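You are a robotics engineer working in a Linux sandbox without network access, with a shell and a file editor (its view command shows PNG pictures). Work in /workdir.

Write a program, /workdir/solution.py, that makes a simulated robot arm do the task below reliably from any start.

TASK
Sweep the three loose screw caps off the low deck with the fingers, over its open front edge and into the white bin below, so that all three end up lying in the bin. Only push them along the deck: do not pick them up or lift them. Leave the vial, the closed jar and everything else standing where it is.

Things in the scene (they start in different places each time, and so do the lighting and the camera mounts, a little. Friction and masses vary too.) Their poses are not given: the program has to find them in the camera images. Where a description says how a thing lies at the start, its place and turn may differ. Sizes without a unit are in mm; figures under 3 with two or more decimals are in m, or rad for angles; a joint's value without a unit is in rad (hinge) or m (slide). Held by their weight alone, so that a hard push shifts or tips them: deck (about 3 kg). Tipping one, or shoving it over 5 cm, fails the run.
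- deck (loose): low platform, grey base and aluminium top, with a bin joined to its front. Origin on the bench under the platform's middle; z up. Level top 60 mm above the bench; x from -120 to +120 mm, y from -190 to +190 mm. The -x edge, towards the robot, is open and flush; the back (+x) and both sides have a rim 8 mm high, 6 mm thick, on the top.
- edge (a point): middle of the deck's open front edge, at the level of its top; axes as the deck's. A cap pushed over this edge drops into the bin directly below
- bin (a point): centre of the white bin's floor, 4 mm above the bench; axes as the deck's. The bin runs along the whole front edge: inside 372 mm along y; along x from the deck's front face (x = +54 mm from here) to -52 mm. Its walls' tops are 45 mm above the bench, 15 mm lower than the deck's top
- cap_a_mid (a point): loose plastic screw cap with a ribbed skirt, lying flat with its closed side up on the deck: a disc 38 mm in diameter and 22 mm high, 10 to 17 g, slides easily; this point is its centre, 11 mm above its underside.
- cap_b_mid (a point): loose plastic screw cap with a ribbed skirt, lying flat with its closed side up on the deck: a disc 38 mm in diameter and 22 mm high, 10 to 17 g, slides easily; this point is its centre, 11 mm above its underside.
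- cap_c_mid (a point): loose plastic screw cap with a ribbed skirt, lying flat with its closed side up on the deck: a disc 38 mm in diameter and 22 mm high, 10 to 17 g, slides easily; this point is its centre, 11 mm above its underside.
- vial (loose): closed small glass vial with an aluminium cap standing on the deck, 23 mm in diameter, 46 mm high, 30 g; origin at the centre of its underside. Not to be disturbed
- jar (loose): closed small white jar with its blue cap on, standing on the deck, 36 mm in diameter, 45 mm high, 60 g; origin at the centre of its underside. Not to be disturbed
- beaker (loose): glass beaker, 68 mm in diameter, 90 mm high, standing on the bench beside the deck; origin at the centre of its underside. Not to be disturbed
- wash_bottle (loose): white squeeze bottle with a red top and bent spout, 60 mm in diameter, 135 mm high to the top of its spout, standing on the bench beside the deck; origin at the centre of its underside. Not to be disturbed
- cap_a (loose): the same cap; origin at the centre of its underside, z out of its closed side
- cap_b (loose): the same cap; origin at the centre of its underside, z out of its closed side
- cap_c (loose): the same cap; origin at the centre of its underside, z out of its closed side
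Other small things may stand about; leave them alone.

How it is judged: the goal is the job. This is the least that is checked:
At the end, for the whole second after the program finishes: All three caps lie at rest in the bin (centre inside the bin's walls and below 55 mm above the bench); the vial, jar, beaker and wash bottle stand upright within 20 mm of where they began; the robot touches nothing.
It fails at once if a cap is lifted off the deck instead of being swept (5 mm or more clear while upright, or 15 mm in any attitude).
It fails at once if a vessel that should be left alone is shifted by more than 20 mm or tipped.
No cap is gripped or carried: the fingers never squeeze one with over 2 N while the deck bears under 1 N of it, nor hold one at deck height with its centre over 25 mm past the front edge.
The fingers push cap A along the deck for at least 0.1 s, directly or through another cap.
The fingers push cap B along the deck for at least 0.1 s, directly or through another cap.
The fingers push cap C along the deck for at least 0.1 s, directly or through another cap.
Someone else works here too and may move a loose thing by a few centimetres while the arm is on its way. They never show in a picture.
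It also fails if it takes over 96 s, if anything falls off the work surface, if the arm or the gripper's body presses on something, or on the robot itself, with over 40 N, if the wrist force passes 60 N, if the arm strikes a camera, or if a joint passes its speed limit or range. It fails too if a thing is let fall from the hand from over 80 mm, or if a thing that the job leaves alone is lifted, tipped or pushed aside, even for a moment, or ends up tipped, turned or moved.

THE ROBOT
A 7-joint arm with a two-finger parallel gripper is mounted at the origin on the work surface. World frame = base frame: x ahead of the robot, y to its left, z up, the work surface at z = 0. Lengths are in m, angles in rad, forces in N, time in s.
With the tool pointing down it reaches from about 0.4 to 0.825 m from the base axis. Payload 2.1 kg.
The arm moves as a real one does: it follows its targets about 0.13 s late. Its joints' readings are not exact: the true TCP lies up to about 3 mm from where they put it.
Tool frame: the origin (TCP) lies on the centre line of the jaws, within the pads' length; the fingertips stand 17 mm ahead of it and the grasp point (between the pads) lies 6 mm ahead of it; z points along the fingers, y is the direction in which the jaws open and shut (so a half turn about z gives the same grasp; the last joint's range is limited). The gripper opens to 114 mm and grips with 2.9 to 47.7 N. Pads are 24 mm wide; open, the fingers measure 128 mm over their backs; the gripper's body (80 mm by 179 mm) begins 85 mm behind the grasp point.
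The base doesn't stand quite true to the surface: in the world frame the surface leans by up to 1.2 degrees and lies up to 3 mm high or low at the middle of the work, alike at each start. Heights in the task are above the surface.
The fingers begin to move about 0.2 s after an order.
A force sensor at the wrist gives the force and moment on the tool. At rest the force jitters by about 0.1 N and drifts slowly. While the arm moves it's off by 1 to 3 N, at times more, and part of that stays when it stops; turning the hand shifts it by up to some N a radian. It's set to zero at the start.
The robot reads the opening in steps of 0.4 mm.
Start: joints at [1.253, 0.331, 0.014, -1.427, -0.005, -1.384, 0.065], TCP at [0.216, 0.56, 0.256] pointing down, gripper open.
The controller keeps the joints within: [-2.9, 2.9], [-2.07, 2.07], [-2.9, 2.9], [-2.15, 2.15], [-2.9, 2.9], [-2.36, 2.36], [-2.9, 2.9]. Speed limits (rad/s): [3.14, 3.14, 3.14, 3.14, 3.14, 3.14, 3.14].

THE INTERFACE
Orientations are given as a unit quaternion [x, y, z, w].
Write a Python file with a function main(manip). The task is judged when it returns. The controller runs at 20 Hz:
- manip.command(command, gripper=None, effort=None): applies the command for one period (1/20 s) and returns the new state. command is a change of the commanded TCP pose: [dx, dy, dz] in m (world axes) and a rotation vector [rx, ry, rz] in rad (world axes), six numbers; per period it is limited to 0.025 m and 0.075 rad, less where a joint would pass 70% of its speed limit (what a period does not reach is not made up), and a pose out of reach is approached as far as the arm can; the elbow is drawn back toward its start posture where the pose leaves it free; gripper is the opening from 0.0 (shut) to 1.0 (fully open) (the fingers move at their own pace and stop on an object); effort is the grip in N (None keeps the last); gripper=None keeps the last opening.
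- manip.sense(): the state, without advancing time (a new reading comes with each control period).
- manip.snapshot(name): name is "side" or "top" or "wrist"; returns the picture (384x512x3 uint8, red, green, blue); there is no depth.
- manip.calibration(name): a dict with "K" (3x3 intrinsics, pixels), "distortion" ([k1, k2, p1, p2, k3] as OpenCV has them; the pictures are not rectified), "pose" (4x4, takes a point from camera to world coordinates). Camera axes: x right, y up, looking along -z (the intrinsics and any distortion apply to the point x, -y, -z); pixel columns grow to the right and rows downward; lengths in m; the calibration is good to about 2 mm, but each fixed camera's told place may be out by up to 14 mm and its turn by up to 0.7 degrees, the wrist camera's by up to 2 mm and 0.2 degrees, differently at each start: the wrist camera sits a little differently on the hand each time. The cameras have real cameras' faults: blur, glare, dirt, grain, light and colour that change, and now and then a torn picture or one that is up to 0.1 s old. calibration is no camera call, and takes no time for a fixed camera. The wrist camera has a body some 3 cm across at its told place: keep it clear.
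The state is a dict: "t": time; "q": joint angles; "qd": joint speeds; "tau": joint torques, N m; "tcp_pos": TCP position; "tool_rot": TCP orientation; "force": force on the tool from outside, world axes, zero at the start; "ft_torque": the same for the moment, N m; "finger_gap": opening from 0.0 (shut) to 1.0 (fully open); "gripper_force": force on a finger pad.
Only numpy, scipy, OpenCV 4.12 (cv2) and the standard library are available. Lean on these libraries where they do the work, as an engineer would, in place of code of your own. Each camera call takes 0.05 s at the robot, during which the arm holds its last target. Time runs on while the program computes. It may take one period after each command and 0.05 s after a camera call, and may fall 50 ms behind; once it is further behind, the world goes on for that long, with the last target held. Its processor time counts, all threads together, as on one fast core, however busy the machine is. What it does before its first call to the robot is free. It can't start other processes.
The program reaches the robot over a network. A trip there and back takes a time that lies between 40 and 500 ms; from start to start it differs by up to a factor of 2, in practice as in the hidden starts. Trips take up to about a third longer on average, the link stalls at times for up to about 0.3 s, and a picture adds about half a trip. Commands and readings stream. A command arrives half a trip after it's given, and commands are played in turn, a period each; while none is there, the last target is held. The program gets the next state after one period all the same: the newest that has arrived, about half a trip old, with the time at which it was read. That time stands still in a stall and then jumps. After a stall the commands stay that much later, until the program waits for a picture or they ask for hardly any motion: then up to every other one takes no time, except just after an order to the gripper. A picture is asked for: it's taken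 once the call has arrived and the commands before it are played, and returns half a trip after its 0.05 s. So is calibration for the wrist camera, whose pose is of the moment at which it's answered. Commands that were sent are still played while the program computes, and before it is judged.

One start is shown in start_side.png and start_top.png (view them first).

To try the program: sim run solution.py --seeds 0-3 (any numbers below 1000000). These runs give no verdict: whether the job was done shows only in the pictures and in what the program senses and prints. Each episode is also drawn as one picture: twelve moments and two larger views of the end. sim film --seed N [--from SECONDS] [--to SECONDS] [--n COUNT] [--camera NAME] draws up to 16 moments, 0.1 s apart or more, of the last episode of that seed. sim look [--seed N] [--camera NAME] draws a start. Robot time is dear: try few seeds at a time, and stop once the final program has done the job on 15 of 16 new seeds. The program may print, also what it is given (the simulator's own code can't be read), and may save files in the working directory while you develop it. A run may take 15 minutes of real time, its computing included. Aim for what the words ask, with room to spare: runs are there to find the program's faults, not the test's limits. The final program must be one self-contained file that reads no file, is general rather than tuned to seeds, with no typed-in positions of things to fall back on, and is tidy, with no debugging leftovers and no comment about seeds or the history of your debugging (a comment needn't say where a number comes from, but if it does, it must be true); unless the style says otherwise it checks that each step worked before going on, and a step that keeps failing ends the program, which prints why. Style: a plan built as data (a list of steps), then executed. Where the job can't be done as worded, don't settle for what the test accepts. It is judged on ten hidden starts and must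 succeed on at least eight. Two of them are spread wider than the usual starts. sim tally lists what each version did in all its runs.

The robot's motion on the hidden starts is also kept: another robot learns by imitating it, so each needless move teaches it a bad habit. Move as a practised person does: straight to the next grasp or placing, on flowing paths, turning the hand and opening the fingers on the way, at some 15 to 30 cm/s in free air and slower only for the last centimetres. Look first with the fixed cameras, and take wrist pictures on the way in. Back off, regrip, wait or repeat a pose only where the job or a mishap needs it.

View /workdir/start_side.png

View /workdir/start_top.png

```bash
cd /workdir; ls -la; sim --help; sim run --help; sim look --help; sim film --help; nproc; python3 -c "import cv2,scipy,numpy;print(cv2.__version__,scipy.__version__,numpy.__version__)"; python3 -c "import matplotlib"
```

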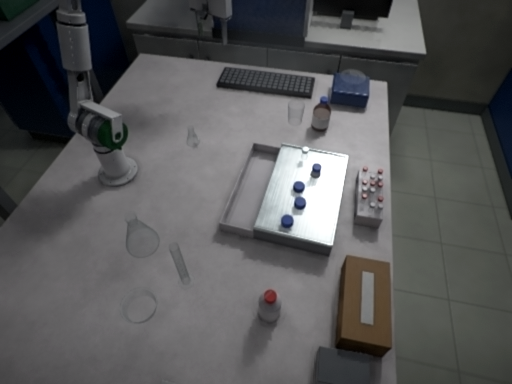

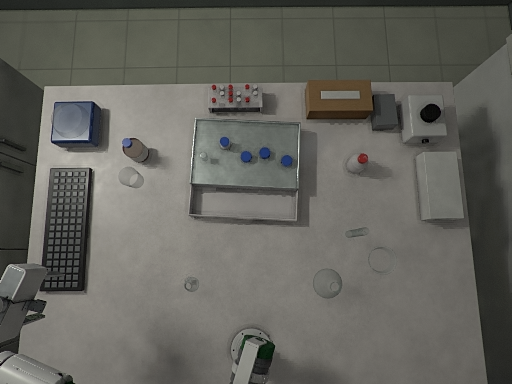

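```text
total 440
drwxr-xr-x  3 agent agent   4096 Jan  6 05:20 .
drwxr-xr-x 23 root  root    4096 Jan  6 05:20 ..
drwxr-xr-x  2 agent agent   4096 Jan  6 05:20 pics
-rw-r--r--  1 agent agent 204949 Jan  1  1970 start_side.png
-rw-r--r--  1 agent agent 228093 Jan  1  1970 start_top.png
usage: sim [-h] {run,look,film,tally} ...

positional arguments:
  {run,look,film,tally}

options:
  -h, --help            show this help message and exit
usage: sim run [-h] [--seeds SEEDS] [--film] program

positional arguments:
  program

options:
  -h, --help     show this help message and exit
  --seeds SEEDS
  --film
usage: sim look [-h] [--seed SEED] [--camera CAMERA]

options:
  -h, --help       show this help message and exit
  --seed SEED
  --camera CAMERA
usage: sim film [-h] [--seed SEED] [--from START] [--to STOP] [--n N]
                [--camera CAMERA]

options:
  -h, --help       show this help message and exit
  --seed SEED
  --from START
  --to STOP
  --n N
  --camera CAMERA
4
4.12.0 1.16.1 2.3.5
Traceback (most recent call last):
  File "<string>", line 1, in <module>
    import matplotlib
ModuleNotFoundError: No module named 'matplotlib'
```

```bash
cd /workdir; mkdir -p data; cat > grab.py <<'E'
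import numpy as np, pickle, time, os
def main(manip):
    d={}
    s=manip.sense(); print(s)
    for n in ['top','side','wrist']:
        d[n]=manip.snapshot(n); d[n+'_cal']=manip.calibration(n)
        print(n,d[n+'_cal'],manip.sense()['t'])
    d['state']=manip.sense()
    k=len(os.listdir('data'))
    pickle.dump(d,open('data/g%d_%d.pkl'%(k,os.getpid()),'wb'))
E
time sim run grab.py --seeds 0; ls data pics; sim look --seed 1 --camera top; sim tally
```

```text
seed 0: ran (3.03 s)
  peaks (forces smoothed over 0.04 s; joint_speed as a share of its limit): {'wrist_N': 0.2, 'joint_speed': 0.01}
  printed:
    {'t': 0.0, 'q': array([ 1.25216848e+00,  3.34751968e-01,  1.71956196e-02, -1.42729305e+00,
           -1.47385364e-04, -1.38036511e+00,  6.47550173e-02]), 'qd': array([-0.0082317 , -0.00127858, -0.00312174,  0.00022367, -0.00449436,
            0.00315997, -0.00089532]), 'tau': array([ 2.70136976e-01, -1.91040655e+01, -7.98809254e-01,  1.25316967e+01,
           -3.76754450e-01, -8.70626924e-03,  2.38850246e-02]), 'tcp_pos': array([0.21425843, 0.56185174, 0.2527527 ]), 'tool_rot': array([ 0.82429071,  0.56615997, -0.00200488, -0.00192454]), 'force': array([0., 0., 0.]), 'ft_torque': array([-0.00149639, -0.00096792, -0.0022508 ]), 'gripper_force': 0.0, 'finger_gap': 1.0014091949973578}
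    top {'K': array([[345.69066667,   0.        , 259.22266667],
           [  0.        , 345.25333333, 191.72933333],
           [  0.        ,   0.        ,   1.        ]]), 'distortion': array([-0.0562 ,  0.06441,  0.0006 ,  0.00081, -0.02084]), 'pose': array([[-0.01299608,  0.98144051, -0.19132599,  0.32304804],
           [-0.99989364, -0.01148898,  0.0089844 , -0.04015251],
           [ 0.00661951,  0.1914224 ,  0.98148543,  1.21794624],
           [ 0.        ,  0.        ,  0.        ,  1.        ]])} 0.3417
    side {'K': array([[351.81866667,   0.        , 255.5       ],
           [  0.        , 351.81866667, 191.5       ],
           [  0.        ,   0.        ,   1.        ]]), 'distortion': array([-0.05,  0.06,  0.  ,  0.  ,  0.  ]), 'pose': array([[ 0.9767063 , -0.16809419,  0.13337597,  0.69048635],
           [ 0.21454112,  0.75306073, -0.62199006, -0.75265346],
           [ 0.00411271,  0.63611624,  0.77158228,  0.9427511 ],
           [ 0.        ,  0.        ,  0.        ,  1.        ]])} 0.8167
    wrist {'K': array([[390.03733333,   0.        , 245.92133333],
           [  0.        , 390.03733333, 185.31333333],
           [  0.        ,   0.        ,   1.        ]]), 'distortion': array([0., 0., 0., 0., 0.]), 'pose': array([[ 0.93321867,  0.34512137,  0.0999708 ,  0.26016866],
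           [-0.3592522 ,  0.90117322,  0.24253801,  0.62587619],
           [-0.00638595, -0.26225573,  0.96497728,  0.4139702 ],
           [ 0.        ,  0.        ,  0.        ,  1.        ]])} 1.5833
1 run
data:
g0_884.pkl

pics:
picture: /workdir/pics/look_1.png
version 1, grab.py: 1 runs, on seeds 0; peak wrist force 0 N, highest fall 0 mm, largest shift of a thing to be left alone 0 mm
The program as it stands hasn't run.

real	0m5.474s
user	0m0.027s
sys	0m0.007s
```

```bash
cd /workdir; for s in 2 3 4 5 6 7; do sim look --seed $s --camera top; done; ls pics; python3 -c "
import cv2,pickle,glob,numpy as np
d=pickle.load(open(glob.glob('data/g0*')[0],'rb'))
print(cv2.imread('pics/look_1.png').shape)
cv2.imwrite('a.png',np.hstack([d[n][:,:,::-1] for n in ['top','side','wrist']]))
cv2.imwrite('b.png',np.vstack([np.hstack([cv2.resize(cv2.imread('pics/look_%d.png'%(1+3*j+i)),(512,384)) for i in range(3)]) for j in range(2)]))
"
```

View /workdir/a.png

View /workdir/b.png

```text
picture: /workdir/pics/look_2.png
picture: /workdir/pics/look_3.png
picture: /workdir/pics/look_4.png
picture: /workdir/pics/look_5.png
picture: /workdir/pics/look_6.png
picture: /workdir/pics/look_7.png
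look_1.png
look_2.png
look_3.png
look_4.png
look_5.png
look_6.png
look_7.png
(384, 512, 3)
```

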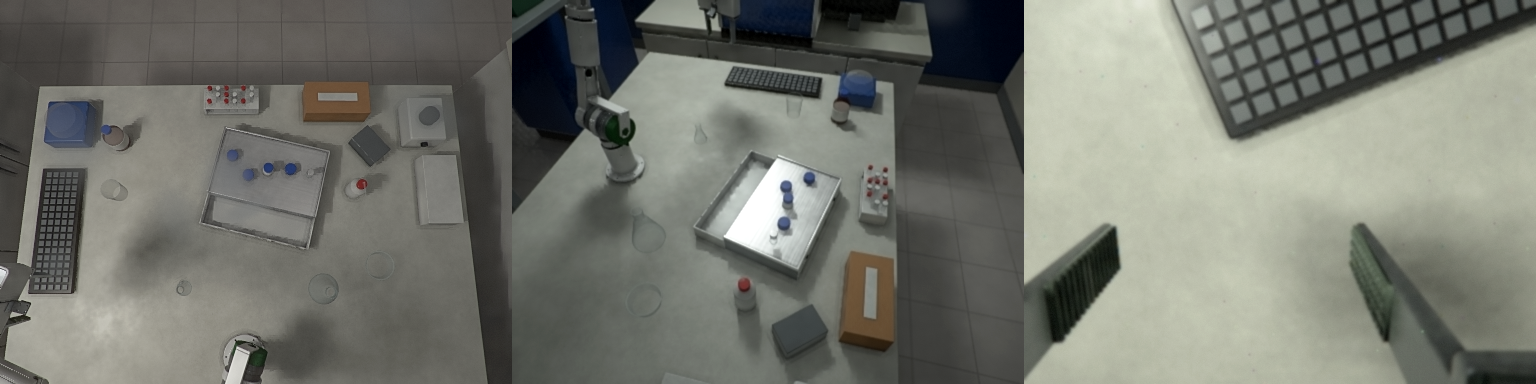

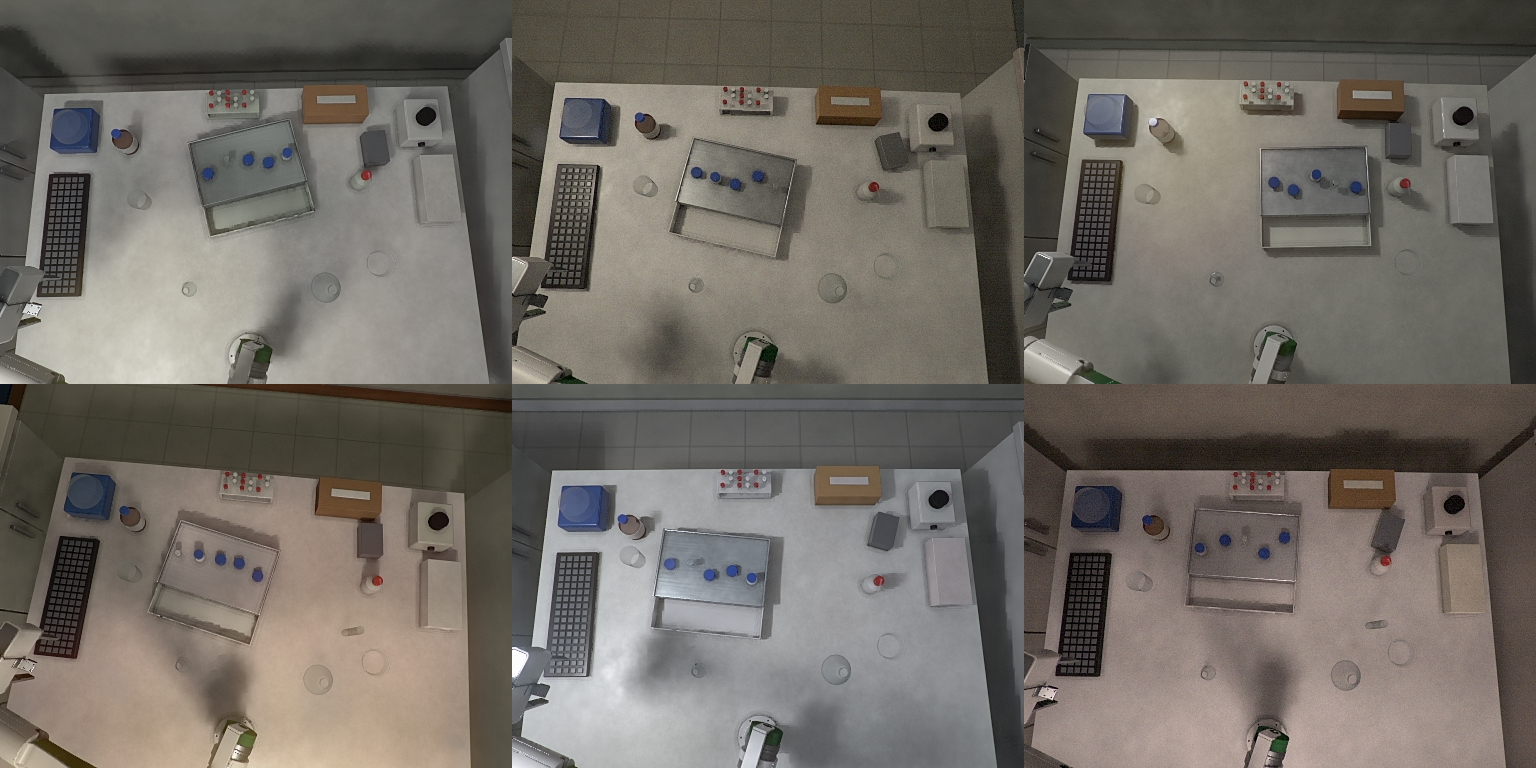

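```bash
cd /workdir; cat > grab.py <<'E'
import numpy as np, pickle, time, os, cv2
from scipy.spatial.transform import Rotation as R
def ray(cal,uv):
    p=cv2.undistortPoints(np.array(uv,float).reshape(-1,1,2),cal['K'],cal['distortion']).reshape(-1,2)
    return np.c_[p[:,0],-p[:,1],-np.ones(len(p))]@cal['pose'][:3,:3].T
def main(manip):
    d={'shots':[]}
    def shot(n):
        im=manip.snapshot(n); s=manip.sense(); c=manip.calibration(n); d['shots'].append((n,im,c,s,manip.sense())); return im,c
    im,c=shot('top'); shot('side'); shot('wrist')
    f=im.astype(float); m=((f[...,2]-np.maximum(f[...,0],f[...,1]))/(f[...,2]+10)>0.25).astype(np.uint8)
    n,l,st,ce=cv2.connectedComponentsWithStats(m)
    ce=ce[(st[:,4]>40)&(st[:,4]<200)]
    r=ray(c,ce); P=c['pose'][:3,3]+r*((0.08-c['pose'][2,3])/r[:,2:])
    P=P[np.abs(P[:,1])<0.36]; print(P.round(3)); cen=P.mean(0)
    s=manip.sense(); cur=[s['tcp_pos'].copy(),R.from_quat(s['tool_rot'])]
    def go(p,yaw,g,T):
        Rg=R.from_euler('z',yaw)*R.from_euler('x',np.pi)
        dp=np.array(p)-cur[0]; dr=(Rg*cur[1].inv()).as_rotvec()
        u=np.linspace(0,1,int(T*20)+1); u=u*u*(3-2*u)
        for k in np.diff(u): s=manip.command(np.r_[dp*k,dr*k],g)
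        cur[:]=[np.array(p),Rg]; t0=s['t']
        log=[]
        for k in range(14): s=manip.command(np.zeros(6)); log.append(np.linalg.norm(s['tcp_pos']-p)*1000)
        print(np.round(log,1),(s['tcp_pos']-p).round(4),(R.from_quat(s['tool_rot'])*Rg.inv()).as_rotvec().round(4),s['q'].round(2),s['force'].round(1),s['finger_gap'])
    go([cen[0]-0.04,cen[1]+0.02,0.27],0,0.19,3.5); shot('wrist'); shot('top')
    go([cen[0]-0.04,cen[1]+0.06,0.18],0,0.19,1); shot('wrist')
    go([cen[0]-0.04,cen[1]-0.06,0.15],0,0.19,1); shot('wrist'); shot('top'); shot('side')
    k=len(os.listdir('data'))
    pickle.dump(d,open('data/h_%.3f_%.3f.pkl'%(cen[0],cen[1]),'wb'))
E
time sim run grab.py --seeds 0-5; ls data pics
```

```text
seed 0: ran (14.38 s)
  peaks (forces smoothed over 0.04 s; joint_speed as a share of its limit): {'wrist_N': 0.76, 'joint_speed': 0.16}
  printed:
    [[ 0.681  0.04   0.08 ]
     [ 0.63  -0.081  0.08 ]
     [ 0.624 -0.157  0.08 ]]
    [18.6 13.5  9.4  6.1  3.8  2.9  3.2  3.4  3.4  3.1  3.   3.1  3.5  4. ] [ 0.003  -0.0015  0.0022] [-0.0059 -0.0005 -0.    ] [ 0.17  0.4  -0.26 -1.33  0.1  -1.43 -0.09] [ 1.5 -1.9  0.2] 0.19026774704949798
    [33.2 26.5 21.4 16.  10.8  7.4  5.2  4.   3.6  3.1  2.8  2.6  2.4  2.4] [ 0.0017 -0.0012  0.0012] [-0.006   0.0013  0.0004] [ 0.15  0.41 -0.13 -1.5   0.05 -1.24  0.01] [ 1.8 -1.4  0.2] 0.19026774704949798
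    [33.8 24.4 17.7 11.6  6.1  3.1  2.8  3.3  3.5  3.3  3.1  3.   3.   3. ] [ 0.0018 -0.0015  0.0019] [-0.005   0.0001  0.0003] [-0.08  0.45 -0.09 -1.51  0.04 -1.19 -0.18] [ 1.1 -1.2 -0.5] 0.19026774704949798
seed 1: ran (14.27 s)
  peaks (forces smoothed over 0.04 s; joint_speed as a share of its limit): {'wrist_N': 0.68, 'joint_speed': 0.15}
  printed:
    [[ 0.668 -0.127  0.08 ]
     [ 0.645  0.01   0.08 ]
     [ 0.633 -0.06   0.08 ]
     [ 0.599  0.149  0.08 ]]
    [15.9 12.2  7.9  5.1  3.2  2.8  3.1  3.4  3.2  3.1  3.   3.2  3.6  4.2] [ 0.003  -0.0014  0.0026] [-0.0059 -0.0012 -0.0001] [ 0.27  0.37 -0.25 -1.36  0.09 -1.42  0.02] [-1.5  0.3  0. ] 0.19026774704949798
    [34.1 26.3 19.4 15.  10.1  7.   5.2  4.   3.5  3.1  2.8  2.6  2.6  2.7] [ 0.0016 -0.0016  0.0014] [-0.0061  0.001  -0.0002] [ 0.24  0.4  -0.12 -1.52  0.04 -1.23  0.11] [-1.5 -0.  -0.2] 0.19026774704949798
    [33.8 25.5 18.6 11.7  8.4  4.6  4.5  4.6  4.4  4.1  3.8  3.5  3.3  3.1] [ 0.0017 -0.0016  0.002 ] [-0.0052  0.      0.0002] [ 0.02  0.42 -0.1  -1.56  0.04 -1.17 -0.08] [-1.1  0.3 -0.3] 0.19026774704949798
seed 2: ran (13.28 s)
  peaks (forces smoothed over 0.04 s; joint_speed as a share of its limit): {'wrist_N': 0.74, 'joint_speed': 0.12}
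  printed:
    [[0.614 0.214 0.08 ]
     [0.606 0.001 0.08 ]
     [0.601 0.149 0.08 ]
     [0.576 0.079 0.08 ]]
    [8.4 5.6 3.7 2.6 2.8 3.1 3.2 3.2 3.1 3.1 3.4 3.8 4.3 4.5] [ 0.0029 -0.0013  0.0032] [-0.0054 -0.0023 -0.0004] [ 0.46  0.32 -0.23 -1.42  0.07 -1.41  0.24] [-0.7 -0.3  0.1] 0.19026774704949798
    [24.1 18.3 14.2  9.5  6.6  5.   3.8  3.4  3.1  2.9  2.8  2.8  3.   2.9] [ 0.0016 -0.0018  0.0016] [-0.0065  0.0005 -0.0005] [ 0.44  0.37 -0.11 -1.56  0.04 -1.22  0.33] [-0.4 -0.4  0.3] 0.19026774704949798
    [22.6 16.1 10.5  6.4  4.4  4.2  4.6  4.5  4.3  4.   3.9  3.8  3.7  3.7] [ 0.0016 -0.0018  0.0028] [-0.0052 -0.0012 -0.0002] [ 0.24  0.34 -0.11 -1.66  0.04 -1.14  0.12] [-0.5 -0.6 -0.2] 0.19026774704949798
seed 3: ran (16.86 s)
  peaks (forces smoothed over 0.04 s; joint_speed as a share of its limit): {'wrist_N': 0.75, 'joint_speed': 0.17}
  printed:
    [[ 0.588 -0.141  0.08 ]
     [ 0.556  0.005  0.08 ]
     [ 0.546 -0.278  0.08 ]
     [ 0.531 -0.063  0.08 ]]
    [37.5 30.1 23.5 18.6 12.6  8.5  5.9  3.7  3.2  3.3  3.5  3.4  3.2  3.1] [ 0.0019 -0.0019  0.0016] [-0.0055  0.0009 -0.0004] [ 0.2   0.25 -0.39 -1.53  0.09 -1.38 -0.19] [ 0.  -0.6 -0.5] 0.19026774704949798
    [54.1 46.6 39.2 32.1 25.5 20.6 15.3 10.3  7.1  4.9  4.   3.5  3.2  2.9] [0.002  0.0002 0.0021] [-0.0057  0.      0.0034] [ 0.14  0.25 -0.21 -1.71  0.05 -1.18 -0.09] [ 0.  -0.7 -0.3] 0.19026774704949798
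    [61.  54.9 42.6 33.5 24.5 17.4 11.2  7.5  3.9  3.5  3.6  3.6  3.5  3.4] [ 0.0014 -0.0019  0.0024] [-0.0047 -0.0006 -0.0009] [-0.12  0.33 -0.18 -1.69  0.06 -1.13 -0.32] [-0.2 -0.6 -0.4] 0.19026774704949798
seed 4: ran (15.33 s)
  peaks (forces smoothed over 0.04 s; joint_speed as a share of its limit): {'wrist_N': 3.0, 'joint_speed': 0.15}
  printed:
    [[ 0.594  0.191  0.08 ]
     [ 0.583  0.113  0.08 ]
     [ 0.575  0.048  0.08 ]
     [ 0.536 -0.019  0.08 ]]
    [39.1 32.5 28.3 20.3 16.  11.1  7.7  5.   3.2  2.6  2.8  3.2  3.3  3.3] [ 0.0018 -0.0016  0.0022] [-0.0055 -0.0003 -0.0005] [ 0.49  0.26 -0.29 -1.5   0.07 -1.39  0.2 ] [ 0.2  0.9 -0.1] 0.19026774704949798
    [39.8 31.6 26.1 19.3 14.2 10.1  7.5  5.   4.   3.4  3.2  3.   2.8  2.8] [ 0.0015 -0.0012  0.0021] [-0.0061 -0.0001  0.0006] [ 0.44  0.3  -0.14 -1.64  0.04 -1.2   0.29] [0.2 1.2 0.3] 0.19026774704949798
    [40.2 33.2 24.5 18.8 13.1  8.2  6.   5.4  5.4  5.4  4.9  4.6  4.3  4. ] [ 0.0017 -0.0021  0.003 ] [-0.0051 -0.0016 -0.0007] [ 0.23  0.29 -0.15 -1.73  0.04 -1.12  0.08] [0.2 1.1 0.4] 0.19026774704949798
seed 5: ran (14.75 s)
  peaks (forces smoothed over 0.04 s; joint_speed as a share of its limit): {'wrist_N': 1.16, 'joint_speed': 0.11}
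  printed:
    [[0.577 0.297 0.08 ]
     [0.55  0.086 0.08 ]
     [0.537 0.161 0.08 ]
     [0.526 0.02  0.08 ]]
    [17.2 12.5  8.9  6.   3.9  2.8  2.7  3.   3.3  3.3  3.3  3.3  3.4  3.7] [ 0.0027 -0.0012  0.0023] [-0.006  -0.0008 -0.0004] [ 0.58  0.24 -0.25 -1.53  0.05 -1.38  0.33] [ 0.8 -0.7  0.4] 0.19026774704949798
    [37.3 29.3 23.  17.5 13.4  8.9  6.3  4.5  3.7  3.4  3.1  3.   3.   3.1] [ 0.0015 -0.0016  0.0021] [-0.0063 -0.0004  0.0001] [ 0.55  0.29 -0.13 -1.66  0.03 -1.2   0.41] [ 1.1 -0.6  0.5] 0.19026774704949798
    [36.7 27.8 20.5 14.1  8.9  5.5  4.   4.   4.5  4.6  4.3  4.2  4.   3.9] [ 0.0017 -0.0021  0.0028] [-0.0051 -0.0013 -0.0006] [ 0.36  0.26 -0.15 -1.77  0.04 -1.11  0.2 ] [ 1.  -0.   0.2] 0.19026774704949798
seed 0 drawn, picture: /workdir/pics/film_7_0.png
seed 1 drawn, picture: /workdir/pics/film_7_1.png
seed 2 drawn, picture: /workdir/pics/film_7_2.png
seed 3 drawn, picture: /workdir/pics/film_7_3.png
seed 4 drawn, picture: /workdir/pics/film_7_4.png
seed 5 drawn, picture: /workdir/pics/film_7_5.png
6 run
data:
g0_884.pkl
h_0.548_0.141.pkl
h_0.555_-0.119.pkl
h_0.572_0.083.pkl
h_0.599_0.111.pkl
h_0.636_-0.007.pkl
h_0.645_-0.066.pkl

pics:
film_7_0.png
film_7_1.png
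film_7_2.png
film_7_3.png
film_7_4.png
film_7_5.png
look_1.png
look_2.png
look_3.png
look_4.png
look_5.png
look_6.png
look_7.png

real	0m43.909s
user	0m0.047s
sys	0m0.011s
```

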